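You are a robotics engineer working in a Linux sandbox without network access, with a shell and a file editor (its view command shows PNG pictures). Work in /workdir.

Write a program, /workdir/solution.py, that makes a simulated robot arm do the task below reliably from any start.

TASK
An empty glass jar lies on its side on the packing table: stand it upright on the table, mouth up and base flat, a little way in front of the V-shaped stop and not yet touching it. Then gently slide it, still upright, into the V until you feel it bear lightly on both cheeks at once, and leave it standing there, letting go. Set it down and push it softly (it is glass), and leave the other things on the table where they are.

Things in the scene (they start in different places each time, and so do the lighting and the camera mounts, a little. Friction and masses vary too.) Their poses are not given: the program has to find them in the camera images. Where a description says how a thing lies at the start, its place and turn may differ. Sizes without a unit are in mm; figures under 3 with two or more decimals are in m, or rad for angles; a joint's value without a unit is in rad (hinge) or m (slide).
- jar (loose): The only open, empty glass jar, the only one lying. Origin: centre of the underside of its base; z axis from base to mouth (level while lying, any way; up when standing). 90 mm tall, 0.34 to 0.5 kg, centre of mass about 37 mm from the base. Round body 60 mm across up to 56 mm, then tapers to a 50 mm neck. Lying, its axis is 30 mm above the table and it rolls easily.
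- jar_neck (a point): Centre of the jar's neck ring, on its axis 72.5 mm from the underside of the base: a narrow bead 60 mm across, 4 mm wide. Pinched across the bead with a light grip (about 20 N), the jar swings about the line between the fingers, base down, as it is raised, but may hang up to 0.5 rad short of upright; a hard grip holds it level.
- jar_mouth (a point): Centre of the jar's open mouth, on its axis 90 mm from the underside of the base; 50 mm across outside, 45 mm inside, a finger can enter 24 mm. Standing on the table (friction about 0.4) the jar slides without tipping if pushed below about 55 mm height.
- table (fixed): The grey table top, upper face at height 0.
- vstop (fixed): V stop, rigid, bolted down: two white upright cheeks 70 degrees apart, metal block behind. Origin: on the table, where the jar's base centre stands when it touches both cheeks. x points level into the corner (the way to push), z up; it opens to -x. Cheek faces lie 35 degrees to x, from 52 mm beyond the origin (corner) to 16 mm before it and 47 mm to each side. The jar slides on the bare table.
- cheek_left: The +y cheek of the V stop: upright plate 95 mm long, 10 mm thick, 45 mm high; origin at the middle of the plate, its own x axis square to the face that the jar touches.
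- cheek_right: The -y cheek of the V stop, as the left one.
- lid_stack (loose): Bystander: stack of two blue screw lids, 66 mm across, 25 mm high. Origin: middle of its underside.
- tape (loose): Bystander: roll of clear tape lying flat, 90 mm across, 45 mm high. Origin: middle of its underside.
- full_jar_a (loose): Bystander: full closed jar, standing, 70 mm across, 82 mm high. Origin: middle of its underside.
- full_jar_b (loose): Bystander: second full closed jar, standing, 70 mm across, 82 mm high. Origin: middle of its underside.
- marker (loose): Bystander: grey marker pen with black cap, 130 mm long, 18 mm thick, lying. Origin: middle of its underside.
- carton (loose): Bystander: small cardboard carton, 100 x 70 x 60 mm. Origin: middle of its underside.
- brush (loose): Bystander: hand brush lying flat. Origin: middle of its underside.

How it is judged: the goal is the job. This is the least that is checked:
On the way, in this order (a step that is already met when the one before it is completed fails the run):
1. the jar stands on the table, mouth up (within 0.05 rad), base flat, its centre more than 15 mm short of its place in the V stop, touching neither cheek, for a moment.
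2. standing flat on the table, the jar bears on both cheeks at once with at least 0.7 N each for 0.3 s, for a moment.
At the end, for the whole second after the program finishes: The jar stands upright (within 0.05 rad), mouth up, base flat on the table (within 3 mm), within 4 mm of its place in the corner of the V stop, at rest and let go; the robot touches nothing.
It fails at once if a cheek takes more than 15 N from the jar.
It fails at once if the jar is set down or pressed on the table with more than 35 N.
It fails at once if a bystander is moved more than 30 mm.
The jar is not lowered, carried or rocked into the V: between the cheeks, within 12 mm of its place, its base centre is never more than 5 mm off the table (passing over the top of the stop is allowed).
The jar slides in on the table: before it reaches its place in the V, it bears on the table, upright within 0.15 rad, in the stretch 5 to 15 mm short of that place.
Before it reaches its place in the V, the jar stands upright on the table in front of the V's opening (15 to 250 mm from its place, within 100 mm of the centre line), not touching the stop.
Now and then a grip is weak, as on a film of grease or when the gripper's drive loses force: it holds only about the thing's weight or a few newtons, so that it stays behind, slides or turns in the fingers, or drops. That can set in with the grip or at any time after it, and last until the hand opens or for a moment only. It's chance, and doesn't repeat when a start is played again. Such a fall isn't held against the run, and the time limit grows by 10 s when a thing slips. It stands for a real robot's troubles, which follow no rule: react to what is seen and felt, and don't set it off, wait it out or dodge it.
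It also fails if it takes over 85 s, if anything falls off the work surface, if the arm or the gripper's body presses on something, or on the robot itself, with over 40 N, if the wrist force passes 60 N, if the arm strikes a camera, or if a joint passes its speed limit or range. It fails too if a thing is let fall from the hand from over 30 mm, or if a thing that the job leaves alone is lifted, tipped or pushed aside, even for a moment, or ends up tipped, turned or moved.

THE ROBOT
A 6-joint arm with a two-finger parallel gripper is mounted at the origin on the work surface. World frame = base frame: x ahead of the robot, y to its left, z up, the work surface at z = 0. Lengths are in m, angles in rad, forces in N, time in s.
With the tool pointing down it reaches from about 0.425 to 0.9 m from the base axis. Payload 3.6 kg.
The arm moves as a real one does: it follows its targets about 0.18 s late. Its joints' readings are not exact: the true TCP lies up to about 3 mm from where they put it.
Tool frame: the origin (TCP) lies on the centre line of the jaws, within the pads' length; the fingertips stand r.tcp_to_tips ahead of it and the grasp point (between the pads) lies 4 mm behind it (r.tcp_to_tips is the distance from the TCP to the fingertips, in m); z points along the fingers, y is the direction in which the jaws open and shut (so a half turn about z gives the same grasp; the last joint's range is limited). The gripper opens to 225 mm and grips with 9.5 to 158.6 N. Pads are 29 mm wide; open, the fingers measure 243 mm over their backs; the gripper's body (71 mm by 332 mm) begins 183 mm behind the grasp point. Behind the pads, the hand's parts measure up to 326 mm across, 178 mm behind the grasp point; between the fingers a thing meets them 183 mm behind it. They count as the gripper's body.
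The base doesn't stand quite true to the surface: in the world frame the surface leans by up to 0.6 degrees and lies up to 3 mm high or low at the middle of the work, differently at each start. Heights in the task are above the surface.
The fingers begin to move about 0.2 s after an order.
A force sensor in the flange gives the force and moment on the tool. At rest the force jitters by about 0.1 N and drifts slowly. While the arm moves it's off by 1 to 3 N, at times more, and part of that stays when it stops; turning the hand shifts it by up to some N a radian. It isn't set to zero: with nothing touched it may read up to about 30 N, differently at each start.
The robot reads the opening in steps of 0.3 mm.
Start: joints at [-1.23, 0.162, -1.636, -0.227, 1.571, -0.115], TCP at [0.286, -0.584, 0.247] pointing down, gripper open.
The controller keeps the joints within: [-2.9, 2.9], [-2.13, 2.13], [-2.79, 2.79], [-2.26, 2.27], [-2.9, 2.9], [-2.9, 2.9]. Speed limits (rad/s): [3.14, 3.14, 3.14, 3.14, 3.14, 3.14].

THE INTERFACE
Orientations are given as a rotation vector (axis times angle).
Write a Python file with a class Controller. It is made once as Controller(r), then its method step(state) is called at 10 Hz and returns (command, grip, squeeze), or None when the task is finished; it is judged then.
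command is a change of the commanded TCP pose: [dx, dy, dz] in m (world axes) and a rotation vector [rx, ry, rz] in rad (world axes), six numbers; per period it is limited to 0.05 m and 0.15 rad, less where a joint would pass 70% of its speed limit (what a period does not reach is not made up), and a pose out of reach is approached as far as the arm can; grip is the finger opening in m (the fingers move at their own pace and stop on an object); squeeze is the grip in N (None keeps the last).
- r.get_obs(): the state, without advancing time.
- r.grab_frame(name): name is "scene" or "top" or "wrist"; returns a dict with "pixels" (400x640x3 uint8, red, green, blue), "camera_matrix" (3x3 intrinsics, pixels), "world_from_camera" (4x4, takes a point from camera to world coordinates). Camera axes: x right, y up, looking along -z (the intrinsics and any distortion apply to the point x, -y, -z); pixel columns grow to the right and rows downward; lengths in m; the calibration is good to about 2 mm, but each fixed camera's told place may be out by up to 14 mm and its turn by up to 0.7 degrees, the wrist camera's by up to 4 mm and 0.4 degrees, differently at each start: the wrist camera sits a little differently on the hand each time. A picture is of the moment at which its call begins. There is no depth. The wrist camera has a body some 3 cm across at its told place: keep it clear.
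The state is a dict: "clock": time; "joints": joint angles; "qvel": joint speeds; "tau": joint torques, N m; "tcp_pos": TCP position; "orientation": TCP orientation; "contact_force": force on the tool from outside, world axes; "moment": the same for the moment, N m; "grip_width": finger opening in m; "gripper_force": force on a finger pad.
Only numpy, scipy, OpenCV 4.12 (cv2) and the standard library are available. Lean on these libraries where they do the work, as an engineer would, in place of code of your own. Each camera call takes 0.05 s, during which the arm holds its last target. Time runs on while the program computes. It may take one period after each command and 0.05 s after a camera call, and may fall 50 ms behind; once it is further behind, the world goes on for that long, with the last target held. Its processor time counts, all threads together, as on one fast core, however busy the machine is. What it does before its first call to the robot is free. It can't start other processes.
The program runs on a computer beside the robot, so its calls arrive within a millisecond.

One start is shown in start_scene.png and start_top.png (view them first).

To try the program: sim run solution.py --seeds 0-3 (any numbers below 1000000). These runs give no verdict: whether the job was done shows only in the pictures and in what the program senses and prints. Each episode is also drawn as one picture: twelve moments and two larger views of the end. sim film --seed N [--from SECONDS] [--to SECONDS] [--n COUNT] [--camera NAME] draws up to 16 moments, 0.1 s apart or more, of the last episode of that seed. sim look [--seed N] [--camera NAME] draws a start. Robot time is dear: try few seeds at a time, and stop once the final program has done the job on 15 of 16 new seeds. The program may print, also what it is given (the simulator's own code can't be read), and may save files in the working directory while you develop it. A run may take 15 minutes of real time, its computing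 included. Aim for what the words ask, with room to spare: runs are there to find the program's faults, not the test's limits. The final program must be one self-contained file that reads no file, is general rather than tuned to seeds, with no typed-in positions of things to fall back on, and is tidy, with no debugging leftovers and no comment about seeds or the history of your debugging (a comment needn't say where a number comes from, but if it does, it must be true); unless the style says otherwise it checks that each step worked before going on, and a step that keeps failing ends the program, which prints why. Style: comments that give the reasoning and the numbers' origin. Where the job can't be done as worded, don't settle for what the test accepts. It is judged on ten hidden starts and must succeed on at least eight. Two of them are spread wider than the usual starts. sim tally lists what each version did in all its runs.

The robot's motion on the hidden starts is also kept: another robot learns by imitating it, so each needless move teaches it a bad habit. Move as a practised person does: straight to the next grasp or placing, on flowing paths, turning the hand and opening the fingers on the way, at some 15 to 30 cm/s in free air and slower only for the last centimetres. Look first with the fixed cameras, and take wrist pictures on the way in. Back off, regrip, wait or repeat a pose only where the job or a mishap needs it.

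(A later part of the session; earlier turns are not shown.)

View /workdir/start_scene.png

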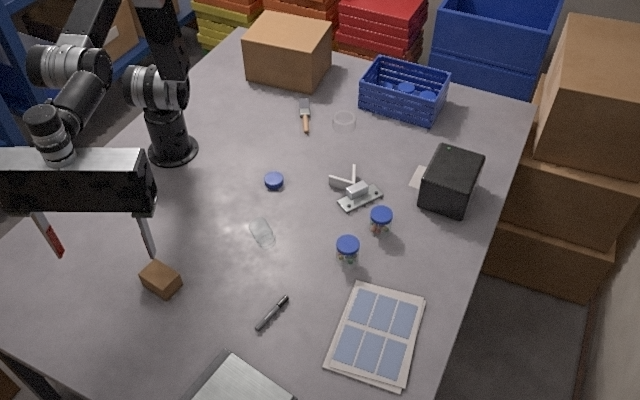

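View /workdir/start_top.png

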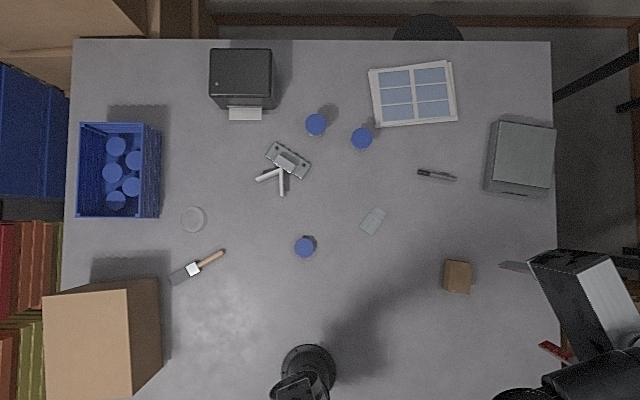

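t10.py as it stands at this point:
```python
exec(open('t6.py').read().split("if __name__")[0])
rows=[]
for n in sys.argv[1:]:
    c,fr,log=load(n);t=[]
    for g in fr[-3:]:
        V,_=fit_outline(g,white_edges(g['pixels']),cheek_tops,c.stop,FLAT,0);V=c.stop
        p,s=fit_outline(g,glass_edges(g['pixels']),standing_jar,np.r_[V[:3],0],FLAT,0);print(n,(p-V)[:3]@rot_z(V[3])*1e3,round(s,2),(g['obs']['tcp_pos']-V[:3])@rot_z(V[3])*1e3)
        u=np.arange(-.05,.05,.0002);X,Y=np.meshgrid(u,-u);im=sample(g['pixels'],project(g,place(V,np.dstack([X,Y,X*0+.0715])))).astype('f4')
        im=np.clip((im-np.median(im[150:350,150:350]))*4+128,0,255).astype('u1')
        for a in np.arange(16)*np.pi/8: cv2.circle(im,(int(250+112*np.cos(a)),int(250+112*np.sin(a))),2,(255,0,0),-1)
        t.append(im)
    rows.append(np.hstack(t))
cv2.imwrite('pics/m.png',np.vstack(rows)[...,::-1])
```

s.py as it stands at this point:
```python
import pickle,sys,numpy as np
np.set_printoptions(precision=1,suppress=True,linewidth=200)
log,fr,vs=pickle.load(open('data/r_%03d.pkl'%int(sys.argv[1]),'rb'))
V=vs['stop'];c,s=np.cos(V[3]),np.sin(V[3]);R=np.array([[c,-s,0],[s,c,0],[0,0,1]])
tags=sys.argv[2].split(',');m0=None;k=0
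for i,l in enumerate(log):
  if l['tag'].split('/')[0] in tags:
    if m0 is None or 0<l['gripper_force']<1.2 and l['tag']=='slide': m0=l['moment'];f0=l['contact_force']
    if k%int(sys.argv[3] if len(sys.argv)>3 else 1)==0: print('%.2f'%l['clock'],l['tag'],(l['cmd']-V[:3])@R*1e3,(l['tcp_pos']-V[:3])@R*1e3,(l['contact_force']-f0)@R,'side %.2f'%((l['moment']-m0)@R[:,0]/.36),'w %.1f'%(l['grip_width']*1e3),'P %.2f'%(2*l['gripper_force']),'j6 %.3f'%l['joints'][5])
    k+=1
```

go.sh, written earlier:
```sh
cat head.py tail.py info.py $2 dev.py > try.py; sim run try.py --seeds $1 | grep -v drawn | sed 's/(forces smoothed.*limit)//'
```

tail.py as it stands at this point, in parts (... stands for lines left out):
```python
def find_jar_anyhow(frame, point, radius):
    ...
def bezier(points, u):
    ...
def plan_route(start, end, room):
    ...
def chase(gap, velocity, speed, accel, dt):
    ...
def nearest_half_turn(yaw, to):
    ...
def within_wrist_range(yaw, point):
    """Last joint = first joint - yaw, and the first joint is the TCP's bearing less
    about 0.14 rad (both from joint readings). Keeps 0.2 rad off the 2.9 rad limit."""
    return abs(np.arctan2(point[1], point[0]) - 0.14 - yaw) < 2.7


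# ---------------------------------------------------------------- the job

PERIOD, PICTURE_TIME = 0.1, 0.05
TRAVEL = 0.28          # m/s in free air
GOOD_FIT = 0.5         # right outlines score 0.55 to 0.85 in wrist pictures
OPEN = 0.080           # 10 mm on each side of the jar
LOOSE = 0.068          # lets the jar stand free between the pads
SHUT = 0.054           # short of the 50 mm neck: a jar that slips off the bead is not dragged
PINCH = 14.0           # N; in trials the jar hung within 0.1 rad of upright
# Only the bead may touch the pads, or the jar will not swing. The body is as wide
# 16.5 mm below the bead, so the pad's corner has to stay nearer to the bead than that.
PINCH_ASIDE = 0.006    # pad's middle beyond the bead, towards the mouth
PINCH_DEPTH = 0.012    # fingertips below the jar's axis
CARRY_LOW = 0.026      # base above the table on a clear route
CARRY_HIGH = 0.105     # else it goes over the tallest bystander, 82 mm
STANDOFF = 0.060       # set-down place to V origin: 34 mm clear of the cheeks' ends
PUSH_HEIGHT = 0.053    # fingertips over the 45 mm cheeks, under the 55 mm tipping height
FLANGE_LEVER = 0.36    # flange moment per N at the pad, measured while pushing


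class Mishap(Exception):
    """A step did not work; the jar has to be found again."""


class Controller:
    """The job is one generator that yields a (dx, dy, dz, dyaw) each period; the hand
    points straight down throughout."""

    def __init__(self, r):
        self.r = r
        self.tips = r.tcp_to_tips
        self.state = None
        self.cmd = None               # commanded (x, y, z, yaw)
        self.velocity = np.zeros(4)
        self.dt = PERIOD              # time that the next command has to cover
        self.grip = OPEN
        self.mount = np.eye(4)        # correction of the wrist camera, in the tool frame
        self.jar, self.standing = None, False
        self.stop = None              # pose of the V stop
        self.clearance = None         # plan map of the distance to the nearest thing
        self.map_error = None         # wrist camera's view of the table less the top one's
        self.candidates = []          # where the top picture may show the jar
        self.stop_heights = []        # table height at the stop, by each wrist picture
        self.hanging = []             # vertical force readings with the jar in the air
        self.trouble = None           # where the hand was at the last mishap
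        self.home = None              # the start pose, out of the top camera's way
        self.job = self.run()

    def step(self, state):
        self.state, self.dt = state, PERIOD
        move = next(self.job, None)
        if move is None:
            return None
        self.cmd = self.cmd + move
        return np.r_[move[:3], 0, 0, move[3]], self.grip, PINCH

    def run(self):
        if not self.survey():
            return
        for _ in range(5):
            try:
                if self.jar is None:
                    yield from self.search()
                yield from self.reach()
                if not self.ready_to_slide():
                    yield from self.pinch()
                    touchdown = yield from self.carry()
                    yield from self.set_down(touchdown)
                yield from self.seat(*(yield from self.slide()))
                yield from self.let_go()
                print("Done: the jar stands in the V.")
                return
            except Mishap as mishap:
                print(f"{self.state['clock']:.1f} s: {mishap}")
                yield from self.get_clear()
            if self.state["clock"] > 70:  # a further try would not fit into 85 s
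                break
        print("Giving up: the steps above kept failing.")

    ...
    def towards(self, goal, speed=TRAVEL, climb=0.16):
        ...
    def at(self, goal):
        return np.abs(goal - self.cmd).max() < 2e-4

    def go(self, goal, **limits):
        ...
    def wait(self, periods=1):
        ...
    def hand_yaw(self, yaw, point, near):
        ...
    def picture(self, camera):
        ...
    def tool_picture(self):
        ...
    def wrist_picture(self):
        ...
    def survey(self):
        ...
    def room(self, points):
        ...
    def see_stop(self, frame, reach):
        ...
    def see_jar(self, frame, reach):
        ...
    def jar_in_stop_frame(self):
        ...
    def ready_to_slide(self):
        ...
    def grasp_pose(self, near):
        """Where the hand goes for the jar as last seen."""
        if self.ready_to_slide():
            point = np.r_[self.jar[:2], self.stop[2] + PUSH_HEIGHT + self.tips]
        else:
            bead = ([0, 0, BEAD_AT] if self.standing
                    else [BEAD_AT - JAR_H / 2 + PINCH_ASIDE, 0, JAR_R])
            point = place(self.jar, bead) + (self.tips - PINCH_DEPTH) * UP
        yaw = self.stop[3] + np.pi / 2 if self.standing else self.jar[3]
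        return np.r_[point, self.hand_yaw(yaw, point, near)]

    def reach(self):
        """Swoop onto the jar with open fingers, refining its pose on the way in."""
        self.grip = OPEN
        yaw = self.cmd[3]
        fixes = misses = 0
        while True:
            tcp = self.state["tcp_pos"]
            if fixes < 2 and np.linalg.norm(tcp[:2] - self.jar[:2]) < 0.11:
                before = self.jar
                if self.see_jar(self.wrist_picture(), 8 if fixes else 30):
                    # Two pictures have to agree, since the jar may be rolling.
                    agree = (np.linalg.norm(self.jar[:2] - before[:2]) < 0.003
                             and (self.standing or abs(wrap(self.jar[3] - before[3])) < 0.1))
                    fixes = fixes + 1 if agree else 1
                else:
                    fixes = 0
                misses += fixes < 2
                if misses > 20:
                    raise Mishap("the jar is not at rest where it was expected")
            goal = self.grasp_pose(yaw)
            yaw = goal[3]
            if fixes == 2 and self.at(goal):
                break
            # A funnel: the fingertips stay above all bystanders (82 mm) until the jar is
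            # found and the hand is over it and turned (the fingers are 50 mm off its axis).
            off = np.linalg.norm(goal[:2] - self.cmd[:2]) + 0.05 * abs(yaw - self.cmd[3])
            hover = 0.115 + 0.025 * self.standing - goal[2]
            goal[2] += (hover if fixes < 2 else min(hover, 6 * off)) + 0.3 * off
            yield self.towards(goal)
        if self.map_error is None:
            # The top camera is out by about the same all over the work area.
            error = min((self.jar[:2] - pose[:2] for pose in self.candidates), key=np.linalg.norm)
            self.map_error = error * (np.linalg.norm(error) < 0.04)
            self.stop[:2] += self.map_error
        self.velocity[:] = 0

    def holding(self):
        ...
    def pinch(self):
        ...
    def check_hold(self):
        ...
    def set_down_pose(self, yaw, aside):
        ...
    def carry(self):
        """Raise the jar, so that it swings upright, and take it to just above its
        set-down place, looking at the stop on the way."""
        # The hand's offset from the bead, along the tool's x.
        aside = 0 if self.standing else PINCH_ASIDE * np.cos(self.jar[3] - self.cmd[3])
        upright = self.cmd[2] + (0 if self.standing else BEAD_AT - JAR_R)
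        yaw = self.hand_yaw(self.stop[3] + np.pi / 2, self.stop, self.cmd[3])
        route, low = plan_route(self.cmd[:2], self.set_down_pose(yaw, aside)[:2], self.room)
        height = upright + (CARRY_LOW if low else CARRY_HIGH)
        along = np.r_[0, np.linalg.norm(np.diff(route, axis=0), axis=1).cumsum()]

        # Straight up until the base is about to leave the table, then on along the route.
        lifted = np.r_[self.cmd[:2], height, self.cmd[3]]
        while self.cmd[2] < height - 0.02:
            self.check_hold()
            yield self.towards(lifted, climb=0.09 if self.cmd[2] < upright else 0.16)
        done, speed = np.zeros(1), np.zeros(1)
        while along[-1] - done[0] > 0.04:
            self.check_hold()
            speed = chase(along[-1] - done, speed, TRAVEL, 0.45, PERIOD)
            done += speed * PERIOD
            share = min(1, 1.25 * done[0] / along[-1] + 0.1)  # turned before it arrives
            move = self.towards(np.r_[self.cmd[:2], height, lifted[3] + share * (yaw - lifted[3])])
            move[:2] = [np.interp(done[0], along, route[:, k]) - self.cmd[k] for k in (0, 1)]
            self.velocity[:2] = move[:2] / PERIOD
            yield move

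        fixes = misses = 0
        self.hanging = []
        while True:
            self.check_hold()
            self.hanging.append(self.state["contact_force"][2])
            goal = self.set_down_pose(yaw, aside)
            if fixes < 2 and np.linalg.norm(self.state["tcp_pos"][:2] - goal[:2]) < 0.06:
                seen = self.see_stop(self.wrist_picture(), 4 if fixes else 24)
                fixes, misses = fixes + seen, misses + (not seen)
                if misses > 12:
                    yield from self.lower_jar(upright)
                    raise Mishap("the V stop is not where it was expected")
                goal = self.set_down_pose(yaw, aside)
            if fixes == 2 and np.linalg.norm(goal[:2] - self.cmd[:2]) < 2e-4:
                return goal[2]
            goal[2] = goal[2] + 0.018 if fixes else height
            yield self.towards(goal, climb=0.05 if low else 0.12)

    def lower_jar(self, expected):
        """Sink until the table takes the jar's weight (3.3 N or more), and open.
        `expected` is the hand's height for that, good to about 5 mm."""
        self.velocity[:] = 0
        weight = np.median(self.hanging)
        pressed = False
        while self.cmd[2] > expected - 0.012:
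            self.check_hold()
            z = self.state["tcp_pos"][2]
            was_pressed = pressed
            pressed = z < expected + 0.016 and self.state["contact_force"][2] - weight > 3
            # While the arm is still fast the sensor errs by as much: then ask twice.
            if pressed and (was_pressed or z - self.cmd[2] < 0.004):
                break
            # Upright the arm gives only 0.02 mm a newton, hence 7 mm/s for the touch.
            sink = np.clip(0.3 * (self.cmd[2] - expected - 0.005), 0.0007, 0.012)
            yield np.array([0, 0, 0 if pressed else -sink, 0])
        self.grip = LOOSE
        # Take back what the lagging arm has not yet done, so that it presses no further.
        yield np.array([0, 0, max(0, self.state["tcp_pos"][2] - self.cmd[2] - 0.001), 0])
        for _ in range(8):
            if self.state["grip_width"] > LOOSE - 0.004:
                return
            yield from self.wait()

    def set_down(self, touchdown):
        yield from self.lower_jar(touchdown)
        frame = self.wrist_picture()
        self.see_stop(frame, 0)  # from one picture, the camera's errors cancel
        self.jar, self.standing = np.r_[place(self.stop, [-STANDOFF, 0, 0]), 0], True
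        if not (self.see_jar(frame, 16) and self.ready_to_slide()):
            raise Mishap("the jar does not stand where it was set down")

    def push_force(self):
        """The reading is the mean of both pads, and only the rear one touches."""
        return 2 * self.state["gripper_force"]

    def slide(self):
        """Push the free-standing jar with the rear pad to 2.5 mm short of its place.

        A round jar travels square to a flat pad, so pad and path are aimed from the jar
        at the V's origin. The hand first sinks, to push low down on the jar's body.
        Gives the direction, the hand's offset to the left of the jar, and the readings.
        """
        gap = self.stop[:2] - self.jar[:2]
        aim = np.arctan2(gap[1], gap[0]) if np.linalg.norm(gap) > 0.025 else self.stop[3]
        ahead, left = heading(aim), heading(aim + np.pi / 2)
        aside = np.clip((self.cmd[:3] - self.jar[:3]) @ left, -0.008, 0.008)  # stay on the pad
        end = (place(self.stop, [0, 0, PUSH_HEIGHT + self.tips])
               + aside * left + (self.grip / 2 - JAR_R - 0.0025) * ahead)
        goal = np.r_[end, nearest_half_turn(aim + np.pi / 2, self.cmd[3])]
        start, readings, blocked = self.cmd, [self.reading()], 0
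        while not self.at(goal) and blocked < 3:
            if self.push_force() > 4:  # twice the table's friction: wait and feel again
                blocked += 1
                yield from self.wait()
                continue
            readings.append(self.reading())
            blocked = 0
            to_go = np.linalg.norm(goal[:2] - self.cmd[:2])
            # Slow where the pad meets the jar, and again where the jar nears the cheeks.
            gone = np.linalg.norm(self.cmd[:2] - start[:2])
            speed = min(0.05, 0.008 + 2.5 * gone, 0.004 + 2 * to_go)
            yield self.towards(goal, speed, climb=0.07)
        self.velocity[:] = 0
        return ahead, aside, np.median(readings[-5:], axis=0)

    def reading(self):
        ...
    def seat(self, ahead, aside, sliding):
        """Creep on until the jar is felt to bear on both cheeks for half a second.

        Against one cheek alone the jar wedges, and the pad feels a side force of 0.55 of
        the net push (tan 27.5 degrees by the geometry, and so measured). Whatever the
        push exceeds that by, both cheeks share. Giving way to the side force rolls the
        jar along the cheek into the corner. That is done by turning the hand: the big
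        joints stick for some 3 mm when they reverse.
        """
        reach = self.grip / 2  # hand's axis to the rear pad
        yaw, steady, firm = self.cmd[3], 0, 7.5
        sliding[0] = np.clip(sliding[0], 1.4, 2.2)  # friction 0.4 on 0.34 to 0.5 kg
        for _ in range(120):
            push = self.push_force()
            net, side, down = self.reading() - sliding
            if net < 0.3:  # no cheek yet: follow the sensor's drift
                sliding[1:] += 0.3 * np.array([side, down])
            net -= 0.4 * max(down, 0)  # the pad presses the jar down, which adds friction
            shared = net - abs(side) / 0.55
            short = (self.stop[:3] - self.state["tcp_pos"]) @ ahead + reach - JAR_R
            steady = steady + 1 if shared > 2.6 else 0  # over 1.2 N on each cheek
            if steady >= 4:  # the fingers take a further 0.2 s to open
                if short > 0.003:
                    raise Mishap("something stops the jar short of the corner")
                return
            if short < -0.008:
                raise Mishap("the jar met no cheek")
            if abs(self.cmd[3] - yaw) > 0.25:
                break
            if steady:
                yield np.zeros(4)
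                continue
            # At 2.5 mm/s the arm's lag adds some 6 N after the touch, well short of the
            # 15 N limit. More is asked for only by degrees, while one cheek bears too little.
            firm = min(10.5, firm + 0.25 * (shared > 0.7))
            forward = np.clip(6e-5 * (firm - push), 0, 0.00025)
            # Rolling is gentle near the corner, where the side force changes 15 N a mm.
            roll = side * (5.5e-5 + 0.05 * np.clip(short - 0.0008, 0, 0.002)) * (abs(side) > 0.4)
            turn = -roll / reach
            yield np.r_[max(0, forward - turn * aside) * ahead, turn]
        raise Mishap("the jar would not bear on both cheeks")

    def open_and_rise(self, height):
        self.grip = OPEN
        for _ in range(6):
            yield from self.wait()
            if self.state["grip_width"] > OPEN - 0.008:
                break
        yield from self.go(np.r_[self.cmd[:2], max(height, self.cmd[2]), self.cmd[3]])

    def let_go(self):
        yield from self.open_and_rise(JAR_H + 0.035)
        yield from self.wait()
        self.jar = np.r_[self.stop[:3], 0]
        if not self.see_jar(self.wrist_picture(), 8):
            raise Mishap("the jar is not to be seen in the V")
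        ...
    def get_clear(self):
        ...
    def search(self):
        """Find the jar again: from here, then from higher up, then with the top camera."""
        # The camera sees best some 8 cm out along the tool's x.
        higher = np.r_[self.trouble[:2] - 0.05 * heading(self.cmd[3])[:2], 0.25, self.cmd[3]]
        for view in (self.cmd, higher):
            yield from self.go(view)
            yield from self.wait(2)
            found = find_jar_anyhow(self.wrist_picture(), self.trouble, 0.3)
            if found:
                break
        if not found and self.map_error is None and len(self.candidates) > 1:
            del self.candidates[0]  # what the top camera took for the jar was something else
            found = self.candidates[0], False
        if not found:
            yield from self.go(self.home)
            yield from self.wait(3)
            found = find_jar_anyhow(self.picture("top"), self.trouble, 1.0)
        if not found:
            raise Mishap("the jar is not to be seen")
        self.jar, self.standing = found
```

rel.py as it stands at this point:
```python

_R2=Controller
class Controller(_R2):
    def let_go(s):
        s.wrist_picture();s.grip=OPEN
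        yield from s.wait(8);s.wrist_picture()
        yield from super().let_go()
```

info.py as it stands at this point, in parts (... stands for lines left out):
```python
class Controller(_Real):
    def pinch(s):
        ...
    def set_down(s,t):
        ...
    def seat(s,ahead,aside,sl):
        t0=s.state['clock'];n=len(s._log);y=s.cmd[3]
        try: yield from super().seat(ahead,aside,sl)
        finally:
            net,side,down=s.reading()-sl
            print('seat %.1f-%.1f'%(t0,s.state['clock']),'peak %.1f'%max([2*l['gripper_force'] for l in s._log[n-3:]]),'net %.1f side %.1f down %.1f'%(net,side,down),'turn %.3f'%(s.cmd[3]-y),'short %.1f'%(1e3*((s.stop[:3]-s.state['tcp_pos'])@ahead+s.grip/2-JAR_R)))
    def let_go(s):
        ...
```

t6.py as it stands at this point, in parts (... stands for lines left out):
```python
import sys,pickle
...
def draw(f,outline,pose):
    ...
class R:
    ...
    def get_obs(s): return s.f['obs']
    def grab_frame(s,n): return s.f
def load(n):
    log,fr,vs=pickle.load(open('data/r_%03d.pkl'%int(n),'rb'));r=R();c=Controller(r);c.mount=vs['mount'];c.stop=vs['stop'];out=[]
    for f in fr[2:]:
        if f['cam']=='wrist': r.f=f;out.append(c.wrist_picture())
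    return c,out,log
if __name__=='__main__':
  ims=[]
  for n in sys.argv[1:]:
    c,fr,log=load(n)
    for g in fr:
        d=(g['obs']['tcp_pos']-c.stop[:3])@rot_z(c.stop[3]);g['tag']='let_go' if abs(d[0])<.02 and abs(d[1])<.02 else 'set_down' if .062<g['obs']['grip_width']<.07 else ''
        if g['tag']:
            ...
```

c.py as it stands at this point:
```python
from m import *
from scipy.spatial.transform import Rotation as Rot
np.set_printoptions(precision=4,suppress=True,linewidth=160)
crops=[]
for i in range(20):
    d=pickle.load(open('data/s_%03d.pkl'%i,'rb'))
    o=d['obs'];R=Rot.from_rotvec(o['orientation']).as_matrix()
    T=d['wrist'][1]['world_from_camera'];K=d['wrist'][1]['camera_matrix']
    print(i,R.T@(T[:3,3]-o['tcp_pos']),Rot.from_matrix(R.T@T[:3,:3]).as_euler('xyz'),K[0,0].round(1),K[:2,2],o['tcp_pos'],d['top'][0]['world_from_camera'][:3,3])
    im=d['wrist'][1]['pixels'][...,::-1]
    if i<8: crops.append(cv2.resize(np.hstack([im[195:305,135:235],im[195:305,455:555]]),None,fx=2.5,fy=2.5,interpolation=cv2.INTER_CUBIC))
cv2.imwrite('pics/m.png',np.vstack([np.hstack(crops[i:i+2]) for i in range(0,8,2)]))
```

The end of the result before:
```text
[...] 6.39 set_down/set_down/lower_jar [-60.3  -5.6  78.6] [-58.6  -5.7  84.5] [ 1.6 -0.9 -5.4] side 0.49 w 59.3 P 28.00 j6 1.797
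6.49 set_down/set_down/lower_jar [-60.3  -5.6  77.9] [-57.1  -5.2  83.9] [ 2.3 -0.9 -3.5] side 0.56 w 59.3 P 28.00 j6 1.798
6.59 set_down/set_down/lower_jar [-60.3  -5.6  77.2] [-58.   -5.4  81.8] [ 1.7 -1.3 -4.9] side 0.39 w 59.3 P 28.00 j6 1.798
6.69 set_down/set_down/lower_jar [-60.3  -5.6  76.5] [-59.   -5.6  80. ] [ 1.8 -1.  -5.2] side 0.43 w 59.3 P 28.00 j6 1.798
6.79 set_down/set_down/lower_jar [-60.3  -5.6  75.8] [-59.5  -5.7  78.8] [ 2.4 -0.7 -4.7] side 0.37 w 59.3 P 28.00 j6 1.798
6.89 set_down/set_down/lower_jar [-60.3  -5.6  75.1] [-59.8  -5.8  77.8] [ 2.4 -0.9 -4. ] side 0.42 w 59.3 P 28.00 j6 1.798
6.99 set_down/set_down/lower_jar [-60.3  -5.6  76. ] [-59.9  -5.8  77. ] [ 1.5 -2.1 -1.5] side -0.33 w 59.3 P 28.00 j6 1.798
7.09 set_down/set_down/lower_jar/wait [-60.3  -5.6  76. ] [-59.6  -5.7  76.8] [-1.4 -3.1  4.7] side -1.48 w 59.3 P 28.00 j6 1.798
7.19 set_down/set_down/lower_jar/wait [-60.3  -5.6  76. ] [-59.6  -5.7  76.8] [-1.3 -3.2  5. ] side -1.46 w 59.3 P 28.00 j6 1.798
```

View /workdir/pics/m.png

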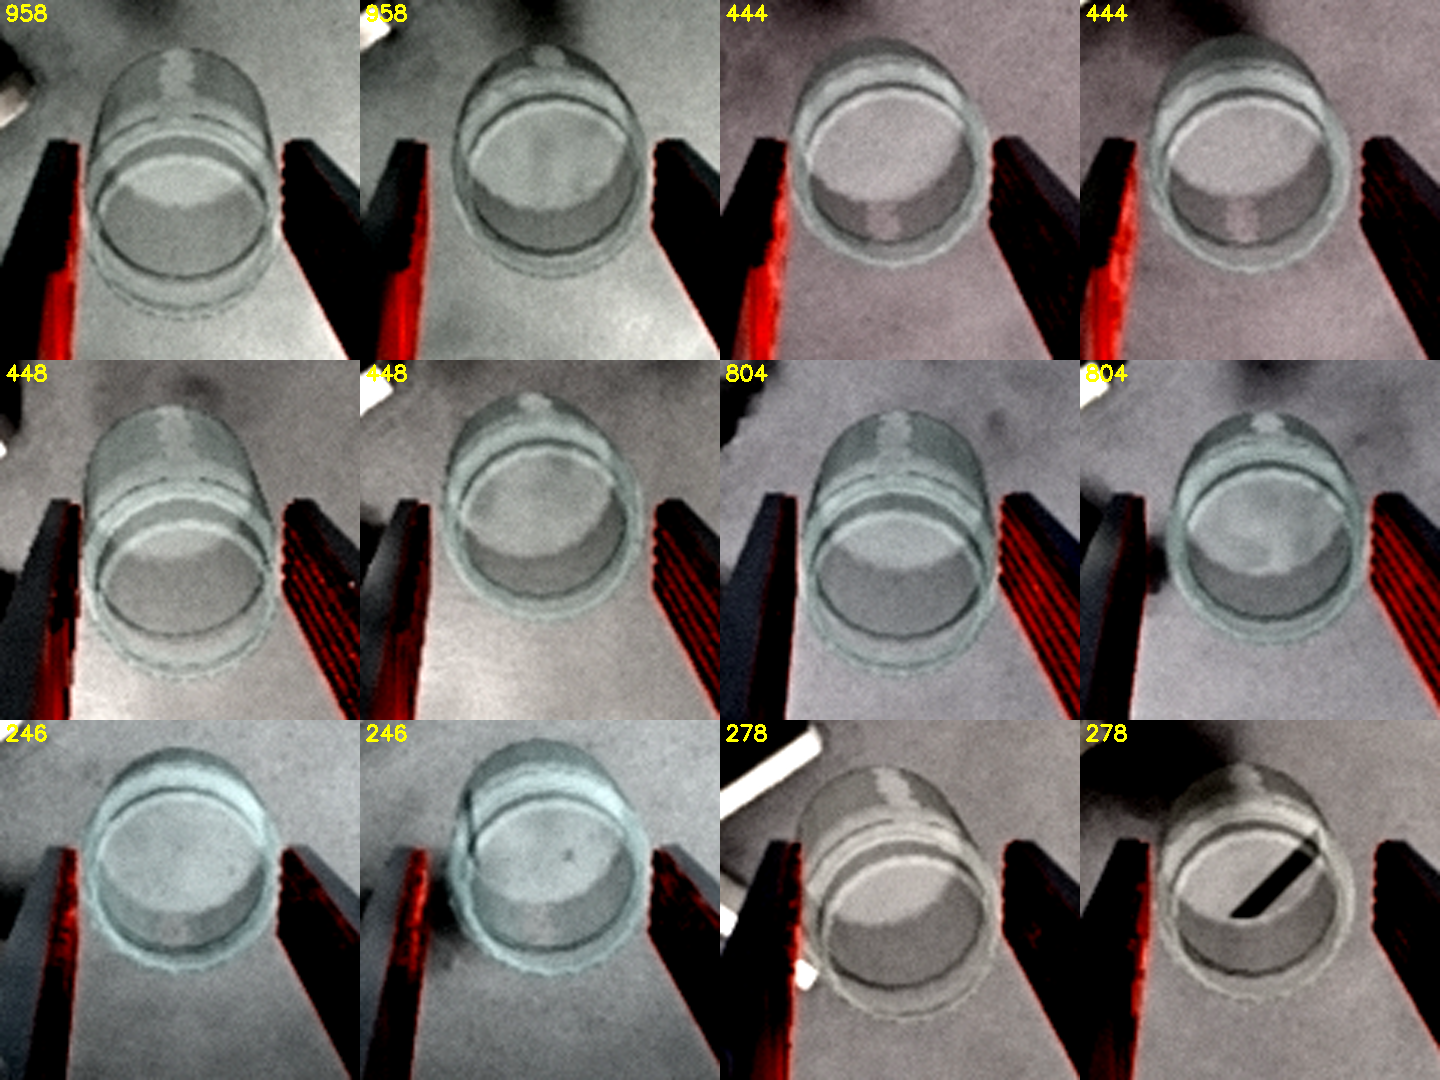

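```bash
cd /workdir; python3 - <<'E'
s=open('tail.py').read()
def rep(a,b,new):
    global s
    i=s.index(a);j=s.index(b,i) if b else len(s);s=s[:i]+new+s[j:]
def sub(a,b):
    global s
    assert a in s,a
    s=s.replace(a,b)
rep("LOOSE = ","SHUT =","WIDE = 0.092           # takes the pushing pad off the seated jar\n")
rep("PINCH = ","# Only",'''PINCH = 14.0           # N while the jar swings up, when the bead tends to wander on the pads
HANG = 9.5             # N after that, the least there is: the jar then hangs nearest to plumb
''')
rep("PUSH_HEIGHT =","FLANGE",'''# Pushed on its bead the jar leans over the cheeks and drops back when let go. So the hand
# leans: the rear fingertip leads and meets the body 10 mm lower than the front one,
# which has to pass over the 45 mm cheeks.
LEAN = 0.12            # rad
FRONT_TIP = 0.054      # front fingertip above the table; the rear one is then at 44 mm
''')
sub('''"""The job is one generator that yields a (dx, dy, dz, dyaw) each period; the hand
    points straight down throughout."""''','''"""The job is one generator that yields a (dx, dy, dz, dyaw) each period. The hand
    points straight down, but for its lean in the plane of the jaws while it pushes."""''')
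sub('''        self.grip = OPEN
        self.mount''','''        self.lean = self.lean_goal = 0.0
        self.grip, self.squeeze = OPEN, PINCH
        self.mount''')
sub('''        self.cmd = self.cmd + move
        return np.r_[move[:3], 0, 0, move[3]], self.grip, PINCH''','''        before = Rotation.from_euler("ZX", [self.cmd[3], self.lean])
        self.cmd = self.cmd + move
        self.lean += np.clip(self.lean_goal - self.lean, -0.03, 0.03)
        turn = Rotation.from_euler("ZX", [self.cmd[3], self.lean]) * before.inv()
        return np.r_[move[:3], turn.as_rotvec()], self.grip, self.squeeze''')
sub("return np.abs(goal - self.cmd).max() < 2e-4","return np.abs(np.r_[goal - self.cmd, self.lean_goal - self.lean]).max() < 2e-4")
sub("point = np.r_[self.jar[:2], self.stop[2] + PUSH_HEIGHT + self.tips]","point = np.r_[self.jar[:2], self.stop[2] + BEAD_AT]")
sub('''        self.grip = OPEN
        yaw = self.cmd[3]''','''        self.grip, self.squeeze = OPEN, PINCH
        yaw = self.cmd[3]''')
sub('''            done += speed * PERIOD
''','''            done += speed * PERIOD
            if self.state["tcp_pos"][2] > upright + 0.012:
                self.squeeze = HANG
''')
sub('''        self.hanging = []
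        while''','''        self.hanging, self.squeeze = [], HANG
        while''')
sub("self.grip = LOOSE","self.grip = OPEN");sub('> LOOSE - 0.004','> OPEN - 0.008')
sub('''        frame = self.wrist_picture()
        self.see_stop(frame, 0)  # from one picture, the camera's errors cancel
        self.jar, self''','''        self.jar, self''')
sub("self.see_jar(frame, 16) and","self.see_jar(self.wrist_picture(), 16) and")
sub('''                yield from self.seat(*(yield''','''                yield from self.crouch()
                yield from self.seat(*(yield''')
rep("    def slide(self)","        start, readings",'''    def tip_behind(self):
        """How far the leaning hand's rear fingertip is behind the TCP."""
        return OPEN / 2 * np.cos(LEAN) - self.tips * np.sin(LEAN)

    def crouch(self):
        """Sink and lean, until the rear fingertip is just behind the jar's body."""
        ahead, left = heading(self.stop[3]), heading(self.stop[3] + np.pi / 2)
        self.lean_goal = LEAN * np.sign(heading(self.cmd[3] + np.pi / 2) @ ahead)
        aside = np.clip((self.cmd[:3] - self.jar[:3]) @ left, -0.006, 0.006)  # well on the pad
        point = self.jar[:3] + aside * left + (self.tip_behind() - JAR_R - 0.006) * ahead
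        height = self.stop[2] + FRONT_TIP + self.tips - OPEN / 2 * np.sin(LEAN)
        yield from self.go(np.r_[point[:2], height, self.cmd[3]], speed=0.04, climb=0.06)
        # The jar has come to rest by now. With jar and stop from one picture, the
        # camera's errors cancel in the aim.
        frame = self.wrist_picture()
        self.see_stop(frame, 0)
        self.jar[2] = self.stop[2]
        self.see_jar(frame, 4)

    def slide(self):
        """Push the free-standing jar to 2.5 mm short of its place.

        A round jar travels square to a flat pad, so pad and path are aimed from the jar
        at the V's origin. Gives the direction, the hand's offset to the left of the jar,
        and the reading while it slid freely.
        """
        gap = self.stop[:2] - self.jar[:2]
        aim = np.arctan2(gap[1], gap[0]) if np.linalg.norm(gap) > 0.025 else self.stop[3]
        ahead, left = heading(aim), heading(aim + np.pi / 2)
        aside = (self.cmd[:3] - self.jar[:3]) @ left
        end = self.stop[:3] + aside * left + (self.tip_behind() - JAR_R - 0.0025) * ahead
        goal = np.r_[end[:2], self.cmd[2], nearest_half_turn(aim + np.pi / 2, self.cmd[3])]
''')
sub("yield self.towards(goal, speed, climb=0.07)","yield self.towards(goal, speed)")
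sub("0.008 + 2.5 * gone","0.012 + 2.5 * gone")
sub("reach = self.grip / 2  # hand's axis to the rear pad","reach = self.tip_behind()")
rep("    def open_and_rise","    def let_go",'''    def open_and_rise(self, height):
        self.grip = WIDE
        for _ in range(8):
            yield from self.wait()
            if self.state["grip_width"] > WIDE - 0.006:
                break
        yield from self.go(np.r_[self.cmd[:2], max(height, self.cmd[2]), self.cmd[3]])

''')
sub('''        # The camera sees best some 8 cm out along the tool's x.
''','''        self.lean_goal = 0.0
        # The body hides what is behind the fingers: look from 5 cm further back.
''')
open('tail.py','w').write(s)
E
sed -i 's/s.grip\/2-JAR_R/s.tip_behind()-JAR_R/' info.py; sed -i 's/s.grip=OPEN/s.grip=WIDE/' rel.py; sh go.sh 0-3 rel.py; python3 t10.py 958 448 804; python3 s.py 958 crouch,slide,seat
```

View /workdir/pics/m.png

```text
seed 0: ran (17.5 s, 0.2 s of it while the program computed)
  peaks : {'wrist_N': 8.61, 'joint_speed': 0.37}
  printed:
    pinch 2.8 [ 0.461  -0.2621  0.      5.6315] False yaw -0.65
    down 6.2-7.8 err 4.1 peak 11.5 V [ 0.5579  0.2766  0.0019 -0.0692] jar [-64.5874  -0.3402   0.    ]
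    seat 10.7-14.2 peak 7.5 net 6.0 side -1.1 down 1.3 turn 0.084 short -1.1
    final [-0.462   0.3914  0.    ]
    Done: the jar stands in the V.
    data/r_958.pkl
seed 1: ran (15.82 s, 0.07 s of it while the program computed)
  peaks : {'wrist_N': 11.43, 'joint_speed': 0.45}
  printed:
    pinch 3.0 [ 0.4381 -0.1886  0.0008  1.3394] False yaw -1.80
    down 5.9-7.9 err 1.2 peak 9.4 V [0.494  0.2195 0.     0.1935] jar [-59.1938  -1.0306  -0.    ]
    seat 10.6-12.6 peak 8.7 net 7.0 side -0.1 down 6.4 turn -0.001 short -1.0
    final [0.6534 0.0628 0.    ]
    Done: the jar stands in the V.
    data/r_444.pkl
seed 2: ran (16.69 s, 0.14 s of it while the program computed)
  peaks : {'wrist_N': 9.41, 'joint_speed': 0.53}
  printed:
    pinch 2.7 [ 0.5237 -0.2939 -0.0029  3.8413] False yaw -2.44
    down 6.0-7.7 err 3.5 peak 10.2 V [ 0.6526  0.1821 -0.0012 -0.056 ] jar [-57.4155  -2.5899   0.    ]
    seat 10.4-13.4 peak 8.8 net 7.4 side 1.8 down 3.2 turn -0.003 short -1.2
    final [ 0.5923  0.084  -0.    ]
    Done: the jar stands in the V.
    data/r_448.pkl
seed 3: ran (15.64 s, 0.09 s of it while the program computed)
  peaks : {'wrist_N': 10.22, 'joint_speed': 0.48}
  printed:
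    pinch 2.8 [ 0.5187 -0.2274 -0.003   4.5528] False yaw -1.73
    down 5.7-7.5 err 2.8 peak 13.4 V [ 0.6181  0.1149 -0.0017 -0.0469] jar [-64.1463  -0.236    0.    ]
    seat 10.3-12.4 peak 8.8 net 7.6 side -0.5 down 4.8 turn 0.000 short -1.3
    final [-0.1269 -0.0691 -0.    ]
    Done: the jar stands in the V.
    data/r_804.pkl
4 run
958 [-1.49  0.76  0.  ] 0.7 [ 9.98 -3.91 56.01]
958 [-1.68  0.22 -0.  ] 0.62 [12.37 -3.39 57.87]
958 [ 0.05 -0.05 -0.  ] 0.65 [ 12.47  -3.57 120.5 ]
448 [-0.57  0.04  0.  ] 0.75 [10.05 -2.82 57.25]
448 [ 0.25  0.12 -0.  ] 0.77 [11.07 -3.21 57.94]
448 [ 0.59  0.08 -0.  ] 0.74 [ 11.33  -3.48 123.34]
804 [-0.38  0.81 -0.  ] 0.81 [10.12 -6.15 57.47]
804 [-0.27  0.03 -0.  ] 0.85 [10.98 -6.02 58.11]
804 [ 0.39 -0.13 -0.  ] 0.81 [ 10.95  -6.41 123.35]
7.85 crouch/go [-62.   -5.6  65.6] [-59.4  -5.5  75.4] [0. 0. 0.] side 0.00 w 77.8 P 0.00 j6 2.012
8.00 crouch/go [-62.   -5.6  59.8] [-60.   -5.4  74.7] [ 0.6 -0.9  0.7] side -0.27 w 79.8 P 0.00 j6 2.012
8.10 crouch/go [-62.   -5.6  57. ] [-61.   -5.1  70.1] [ 0.3 -0.1  0.5] side -0.15 w 80.1 P 0.00 j6 2.018
8.20 crouch/go [-62.   -5.6  57. ] [-61.7  -5.1  64.2] [-1.  -0.1 -0.6] side -0.18 w 80.1 P 0.00 j6 2.025
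8.30 slide [-60.2  -5.6  57. ] [-62.1  -5.1  59.8] [ 0.1 -0.7 -0.8] side -0.18 w 80.1 P 0.00 j6 2.034
8.45 slide [-58.6  -5.5  57. ] [-62.3  -5.1  57.6] [-2.1 -0.3 -0. ] side -0.16 w 80.1 P 0.00 j6 2.042
8.55 slide [-56.5  -5.5  57. ] [-61.4  -5.3  57.4] [-0.7 -1.  -0.4] side -0.41 w 80.1 P 0.00 j6 2.036
8.65 slide [-53.9  -5.4  57. ] [-60.   -5.   57.5] [-0.5 -1.2 -0.1] side -0.21 w 80.1 P 0.00 j6 2.023
8.75 slide [-50.7  -5.3  57. ] [-59.9  -5.1  56.3] [-0.2 -0.1  0.2] side -0.24 w 80.1 P 0.00 j6 2.016
8.85 slide [-46.7  -5.2  57. ] [-60.2  -5.7  54.5] [-2.7 -0.3 -2. ] side -0.32 w 80.1 P 0.00 j6 2.012
8.95 slide [-41.7  -5.   57. ] [-56.1  -5.4  55.4] [-2.7 -1.1 -0.9] side -0.25 w 80.1 P 0.00 j6 2.008
9.05 slide [-36.7  -4.9  57. ] [-50.4  -4.9  56.9] [0. 0. 0.] side 0.00 w 80.1 P 1.67 j6 2.005
9.15 slide [-31.7  -4.8  57. ] [-44.6  -4.8  57.8] [0. 0. 0.] side 0.00 w 80.1 P 1.56 j6 2.001
9.25 slide [-26.7  -4.6  57. ] [-39.7  -5.2  57.6] [0. 0. 0.] side 0.00 w 80.1 P 1.62 j6 1.997
9.35 slide [-21.7  -4.5  57. ] [-34.6  -5.3  57.6] [0. 0. 0.] side 0.00 w 80.1 P 1.60 j6 1.993
9.45 slide [-16.7  -4.3  57. ] [-29.5  -5.4  57.6] [0. 0. 0.] side 0.00 w 80.1 P 1.60 j6 1.989
9.55 slide [-11.7  -4.2  57. ] [-24.4  -5.5  57.6] [0. 0. 0.] side 0.00 w 80.1 P 1.60 j6 1.986
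9.65 slide [-7.7 -4.  57. ] [-19.4  -5.5  57.6] [0. 0. 0.] side 0.00 w 80.1 P 1.60 j6 1.982
9.75 slide [-4.5 -3.9 57. ] [-14.6  -5.1  57.6] [0. 0. 0.] side 0.00 w 80.1 P 1.58 j6 1.979
9.85 slide [-1.9 -3.9 57. ] [-10.3  -4.7  57.6] [0. 0. 0.] side 0.00 w 80.1 P 1.56 j6 1.975
9.95 slide [ 0.1 -3.8 57. ] [-6.6 -4.5 57.6] [0. 0. 0.] side 0.00 w 80.1 P 1.57 j6 1.973
10.05 slide [ 1.8 -3.8 57. ] [-3.7 -4.4 57.5] [0. 0. 0.] side 0.00 w 80.1 P 1.57 j6 1.971
10.15 slide [ 3.1 -3.7 57. ] [-1.3 -4.2 57.5] [0. 0. 0.] side 0.00 w 80.1 P 1.58 j6 1.969
10.25 slide [ 4.2 -3.7 57. ] [ 0.6 -4.1 57.5] [0. 0. 0.] side 0.00 w 80.1 P 1.58 j6 1.968
10.35 slide [ 5.  -3.7 57. ] [ 2.2 -4.  57.5] [0. 0. 0.] side 0.00 w 80.1 P 1.59 j6 1.967
10.45 slide [ 5.7 -3.7 57. ] [ 3.5 -4.  57.5] [0. 0. 0.] side 0.00 w 80.1 P 1.59 j6 1.966
10.55 slide [ 6.2 -3.6 57. ] [ 4.5 -3.9 57.6] [0. 0. 0.] side 0.00 w 80.1 P 1.59 j6 1.965
10.65 seat/seat [ 6.5 -3.6 57. ] [ 5.3 -3.9 57.6] [ 0.1 -0.2  0.2] side 0.01 w 80.1 P 1.59 j6 1.965
10.75 seat/seat [ 6.7 -3.6 57. ] [ 5.9 -3.9 57.5] [-0.3 -0.2  0.1] side -0.00 w 80.1 P 1.59 j6 1.964
10.85 seat/seat [ 7.  -3.6 57. ] [ 6.3 -3.9 57.5] [-0.4 -0.2 -0.1] side -0.03 w 80.1 P 1.64 j6 1.964
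10.95 seat/seat [ 7.2 -3.6 57. ] [ 6.5 -3.9 57.4] [-1.  -0.5  0. ] side -0.41 w 80.1 P 2.43 j6 1.964
11.05 seat/seat [ 7.5 -3.6 57. ] [ 6.7 -3.9 57.3] [-1.7 -0.8  0.1] side -0.80 w 80.1 P 3.25 j6 1.964
11.15 seat/seat [ 7.7 -3.6 57. ] [ 6.9 -4.  57.3] [-2.9 -1.3 -0.2] side -1.27 w 80.1 P 4.16 j6 1.963
11.25 seat/seat [ 7.9 -3.6 57. ] [ 7.1 -4.1 57.2] [-3.7 -1.8  0.1] side -1.70 w 80.1 P 5.00 j6 1.961
11.35 seat/seat [ 8.  -3.6 57. ] [ 7.3 -4.2 57.1] [-3.8 -2.3  0.1] side -1.96 w 80.1 P 4.96 j6 1.958
11.45 seat/seat [ 8.2 -3.6 57. ] [ 7.4 -4.1 57.1] [-3.9 -1.8 -0.2] side -1.74 w 80.1 P 4.96 j6 1.954
11.55 seat/seat [ 8.4 -3.6 57. ] [ 7.5 -4.1 57. ] [-3.2 -1.4  0. ] side -1.51 w 80.1 P 4.50 j6 1.950
11.65 seat/seat [ 8.6 -3.6 57. ] [ 7.7 -4.1 57. ] [-3.2 -1.4  0.4] side -1.48 w 80.1 P 4.52 j6 1.945
11.75 seat/seat [ 8.8 -3.6 57. ] [ 7.8 -4.1 57. ] [-3.1 -2.   0.2] side -1.61 w 80.1 P 4.63 j6 1.941
11.85 seat/seat [ 8.9 -3.6 57. ] [ 8.  -4.1 57. ] [-3.5 -1.9  0.3] side -1.65 w 80.1 P 4.81 j6 1.937
11.95 seat/seat [ 9.1 -3.6 57. ] [ 8.1 -4.1 56.9] [-3.  -1.8 -0.2] side -1.75 w 80.1 P 4.92 j6 1.934
12.05 seat/seat [ 9.2 -3.5 57. ] [ 8.2 -4.1 56.9] [-3.7 -1.8 -0.2] side -1.84 w 80.1 P 5.01 j6 1.931
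12.15 seat/seat [ 9.4 -3.5 57. ] [ 8.4 -4.2 56.9] [-3.4 -1.8  0.1] side -1.88 w 80.1 P 5.09 j6 1.928
12.25 seat/seat [ 9.6 -3.5 57. ] [ 8.5 -4.2 56.8] [-3.7 -1.5  0.1] side -1.86 w 80.1 P 5.14 j6 1.925
12.35 seat/seat [ 9.7 -3.5 57. ] [ 8.6 -4.2 56.8] [-3.8 -1.6  0.1] side -1.90 w 80.1 P 5.17 j6 1.922
12.45 seat/seat [ 9.9 -3.5 57. ] [ 8.7 -4.2 56.7] [-4.3 -1.8  0.4] side -1.93 w 80.1 P 5.18 j6 1.919
12.55 seat/seat [10.  -3.5 57. ] [ 8.8 -4.3 56.7] [-3.9 -1.6  0.5] side -1.99 w 80.1 P 5.18 j6 1.917
12.65 seat/seat [10.2 -3.5 57. ] [ 8.9 -4.3 56.7] [-3.8 -1.6  0.4] side -1.94 w 80.1 P 5.17 j6 1.914
12.75 seat/seat [10.3 -3.5 57. ] [ 9.  -4.3 56.6] [-4.1 -1.8  0.5] side -1.90 w 80.1 P 5.16 j6 1.911
12.85 seat/seat [10.5 -3.5 57. ] [ 9.2 -4.3 56.6] [-4.  -1.7  0.3] side -2.00 w 80.1 P 5.16 j6 1.908
12.95 seat/seat [10.6 -3.5 57. ] [ 9.3 -4.3 56.5] [-4.  -1.9  0.3] side -1.99 w 80.1 P 5.17 j6 1.904
13.05 seat/seat [10.8 -3.5 57. ] [ 9.4 -4.3 56.5] [-3.8 -1.9  0.4] side -2.00 w 80.1 P 5.18 j6 1.901
13.15 seat/seat [10.9 -3.5 57. ] [ 9.5 -4.3 56.5] [-3.6 -1.9  0.3] side -2.06 w 80.1 P 5.19 j6 1.898
13.25 seat/seat [11.1 -3.5 57. ] [ 9.6 -4.3 56.5] [-3.9 -1.8  0.4] side -2.02 w 80.1 P 5.20 j6 1.895
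13.35 seat/seat [11.2 -3.5 57. ] [ 9.7 -4.4 56.4] [-4.  -1.9  0.5] side -2.05 w 80.1 P 5.20 j6 1.892
13.45 seat/seat [11.4 -3.5 57. ] [ 9.8 -4.4 56.4] [-4.5 -1.6  0.7] side -2.06 w 80.1 P 5.21 j6 1.889
13.55 seat/seat [11.5 -3.5 57. ] [ 9.9 -4.4 56.3] [-4.7 -1.4  0.4] side -1.87 w 80.1 P 5.51 j6 1.886
13.65 seat/seat [11.6 -3.5 57. ] [ 9.9 -4.3 56.3] [-5.  -1.4  0.2] side -1.68 w 80.1 P 5.82 j6 1.883
13.75 seat/seat [11.7 -3.5 57. ] [ 9.9 -4.2 56.2] [-5.4 -1.2  0.4] side -1.51 w 80.1 P 6.17 j6 1.880
13.85 seat/seat [11.8 -3.5 57. ] [10.  -4.1 56.2] [-5.7 -1.   0.6] side -1.33 w 80.1 P 6.56 j6 1.877
13.95 seat/seat [11.8 -3.5 57. ] [10.  -4.  56.1] [-6.5 -0.8  0.8] side -1.16 w 80.1 P 6.99 j6 1.874
14.05 seat/seat [11.8 -3.5 57. ] [10. -4. 56.] [-6.7 -0.5  0.8] side -1.09 w 80.1 P 7.36 j6 1.872
14.15 seat/seat [11.8 -3.5 57. ] [10.  -3.9 56. ] [-6.8 -0.4  1. ] side -1.04 w 80.1 P 7.53 j6 1.871
```

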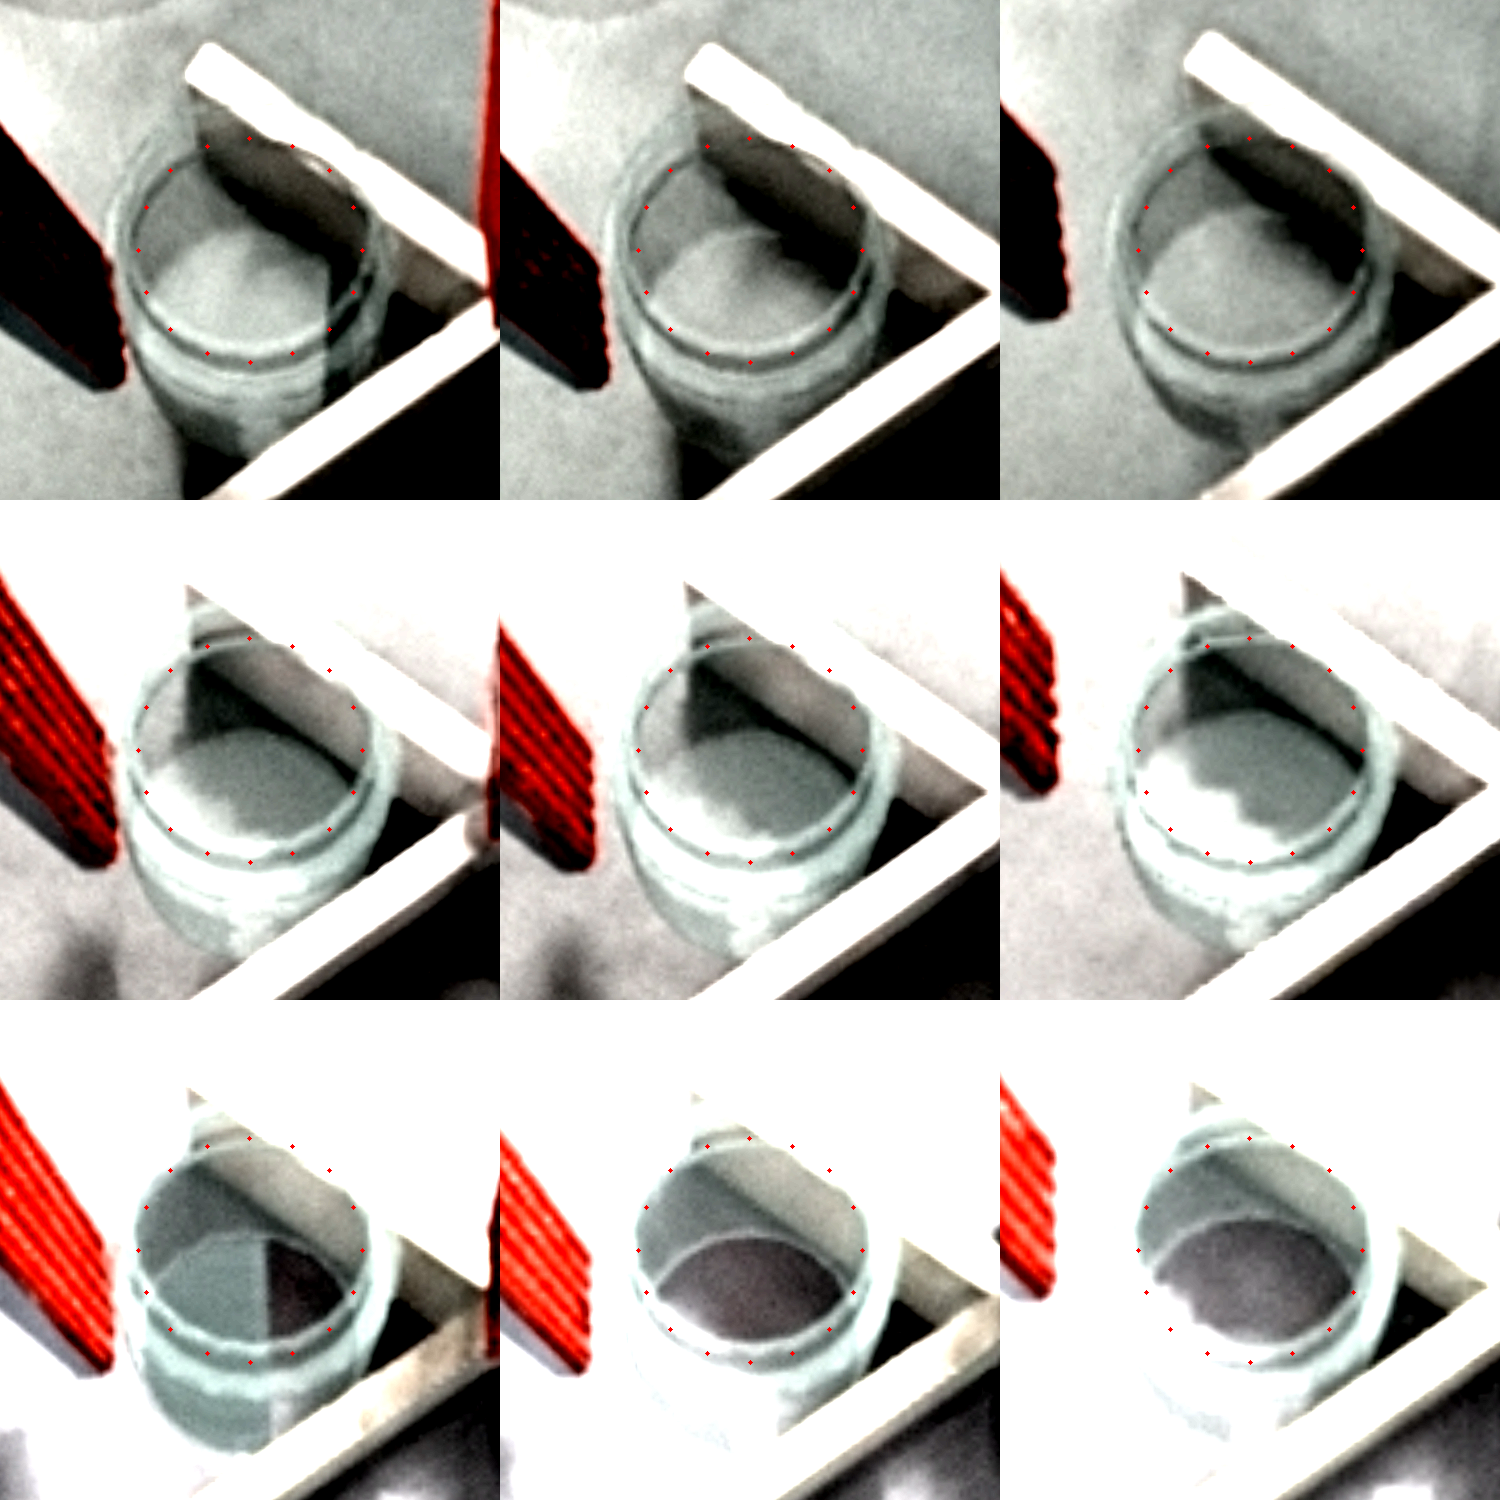

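```bash
cd /workdir; cat > t12.py <<'E'
exec(open('t6.py').read().split("if __name__")[0])
for i in range(20):
    d=pickle.load(open('data/s_%03d.pkl'%i,'rb'));f=d['top'][0];sc=d['scene'][0]
    v=find_stop(f);view=plan_view(f,.03);al=IN_REACH&(np.linalg.norm(GRID-place(v[0],[.06,0,0])[:2],axis=2)>.1)
    c=find_lying_jar(f,view,al);e=glass_edges(sc['pixels'])
    print(i,*['%s %.2f sc %.2f |'%(p[:2],s,fit_outline(sc,e,lying_jar,p,FLAT,14)[1]) for p,s in c],'scene alone',[(p[:2],round(s,2)) for p,s in find_lying_jar(sc,plan_view(sc,.03),al)][:1])
E
python3 t12.py
```

```text
0 [ 0.47 -0.26] 0.65 sc 0.47 | [0.15 0.61] 0.30 sc 0.22 | [0.35 0.59] 0.26 sc 0.16 | scene alone [(array([0.83, 0.41]), np.float32(0.6))]
1 [ 0.43 -0.17] 0.79 sc 0.48 | [0.33 0.6 ] 0.56 sc 0.55 | [0.15 0.43] 0.42 sc 0.14 | scene alone [(array([0.27, 0.58]), np.float32(0.63))]
2 [ 0.54 -0.29] 0.81 sc 0.69 | [0.31 0.44] 0.45 sc 0.47 | [0.63 0.41] 0.39 sc 0.30 | scene alone [(array([ 0.52, -0.28]), np.float32(0.74))]
3 [ 0.52 -0.24] 0.68 sc 0.53 | [ 0.44 -0.58] 0.47 sc 0.49 | [0.47 0.42] 0.46 sc 0.59 | scene alone [(array([ 0.53, -0.23]), np.float32(0.63))]
4 [ 0.48 -0.3 ] 0.67 sc 0.41 | [0.7  0.57] 0.63 sc 0.36 | [0.95 0.08] 0.56 sc 0.37 | scene alone [(array([0.94, 0.07]), np.float32(0.47))]
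5 [ 0.52 -0.13] 0.67 sc 0.44 | [0.34 0.36] 0.43 sc 0.53 | [0.37 0.51] 0.38 sc 0.25 | scene alone [(array([ 0.55, -0.07]), np.float32(0.55))]
6 [ 0.5 -0.2] 0.75 sc 0.59 | [0.88 0.22] 0.48 sc 0.48 | [ 0.86 -0.14] 0.41 sc 0.27 | scene alone [(array([ 0.5 , -0.18]), np.float32(0.76))]
7 [ 0.57 -0.13] 0.67 sc 0.62 | [0.35 0.58] 0.61 sc 0.40 | [0.15 0.55] 0.47 sc 0.26 | scene alone [(array([ 0.56, -0.12]), np.float32(0.7))]
8 [ 0.48 -0.11] 0.70 sc 0.70 | [ 0.16 -0.5 ] 0.54 sc 0.20 | [0.15 0.45] 0.41 sc 0.29 | scene alone [(array([ 0.51, -0.12]), np.float32(0.67))]
9 [ 0.67 -0.12] 0.73 sc 0.45 | [0.39 0.52] 0.47 sc 0.15 | [0.18 0.57] 0.37 sc 0.20 | scene alone [(array([0.33, 0.61]), np.float32(0.53))]
10 [ 0.53 -0.29] 0.66 sc 0.36 | [0.87 0.23] 0.55 sc 0.42 | [0.31 0.44] 0.43 sc 0.48 | scene alone [(array([0.36, 0.58]), np.float32(0.58))]
11 [ 0.55 -0.17] 0.75 sc 0.55 | [ 0.75 -0.49] 0.50 sc 0.22 | [ 0.66 -0.45] 0.48 sc 0.25 | scene alone [(array([ 0.55, -0.18]), np.float32(0.65))]
12 [ 0.57 -0.08] 0.66 sc 0.54 | [ 0.65 -0.52] 0.45 sc 0.19 | [0.15 0.46] 0.35 sc 0.30 | scene alone [(array([ 0.58, -0.1 ]), np.float32(0.68))]
13 [ 0.59 -0.23] 0.68 sc 0.51 | [0.59 0.44] 0.46 sc 0.46 | [0.34 0.49] 0.38 sc 0.32 | scene alone [(array([ 0.58, -0.23]), np.float32(0.62))]
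14 [ 0.61 -0.13] 0.68 sc 0.59 | [0.78 0.26] 0.45 sc 0.46 | [0.23 0.46] 0.37 sc 0.28 | scene alone [(array([ 0.6 , -0.13]), np.float32(0.72))]
15 [ 0.48 -0.28] 0.65 sc 0.57 | [0.33 0.6 ] 0.43 sc 0.26 | [ 0.67 -0.48] 0.40 sc 0.19 | scene alone [(array([ 0.48, -0.28]), np.float32(0.75))]
16 [ 0.44 -0.15] 0.80 sc 0.60 | [ 0.32 -0.45] 0.47 sc 0.67 | [ 0.47 -0.53] 0.43 sc 0.21 | scene alone [(array([ 0.45, -0.13]), np.float32(0.72))]
17 [ 0.46 -0.31] 0.73 sc 0.62 | [0.86 0.24] 0.51 sc 0.46 | [0.33 0.59] 0.38 sc 0.42 | scene alone [(array([ 0.47, -0.32]), np.float32(0.64))]
18 [ 0.54 -0.14] 0.80 sc 0.81 | [0.27 0.54] 0.42 sc 0.27 | [ 0.71 -0.54] 0.31 sc 0.23 | scene alone [(array([ 0.55, -0.13]), np.float32(0.81))]
19 [ 0.55 -0.17] 0.67 sc 0.64 | [ 0.34 -0.37] 0.52 sc 0.44 | [ 0.5  -0.52] 0.49 sc 0.14 | scene alone [(array([ 0.52, -0.18]), np.float32(0.76))]
```

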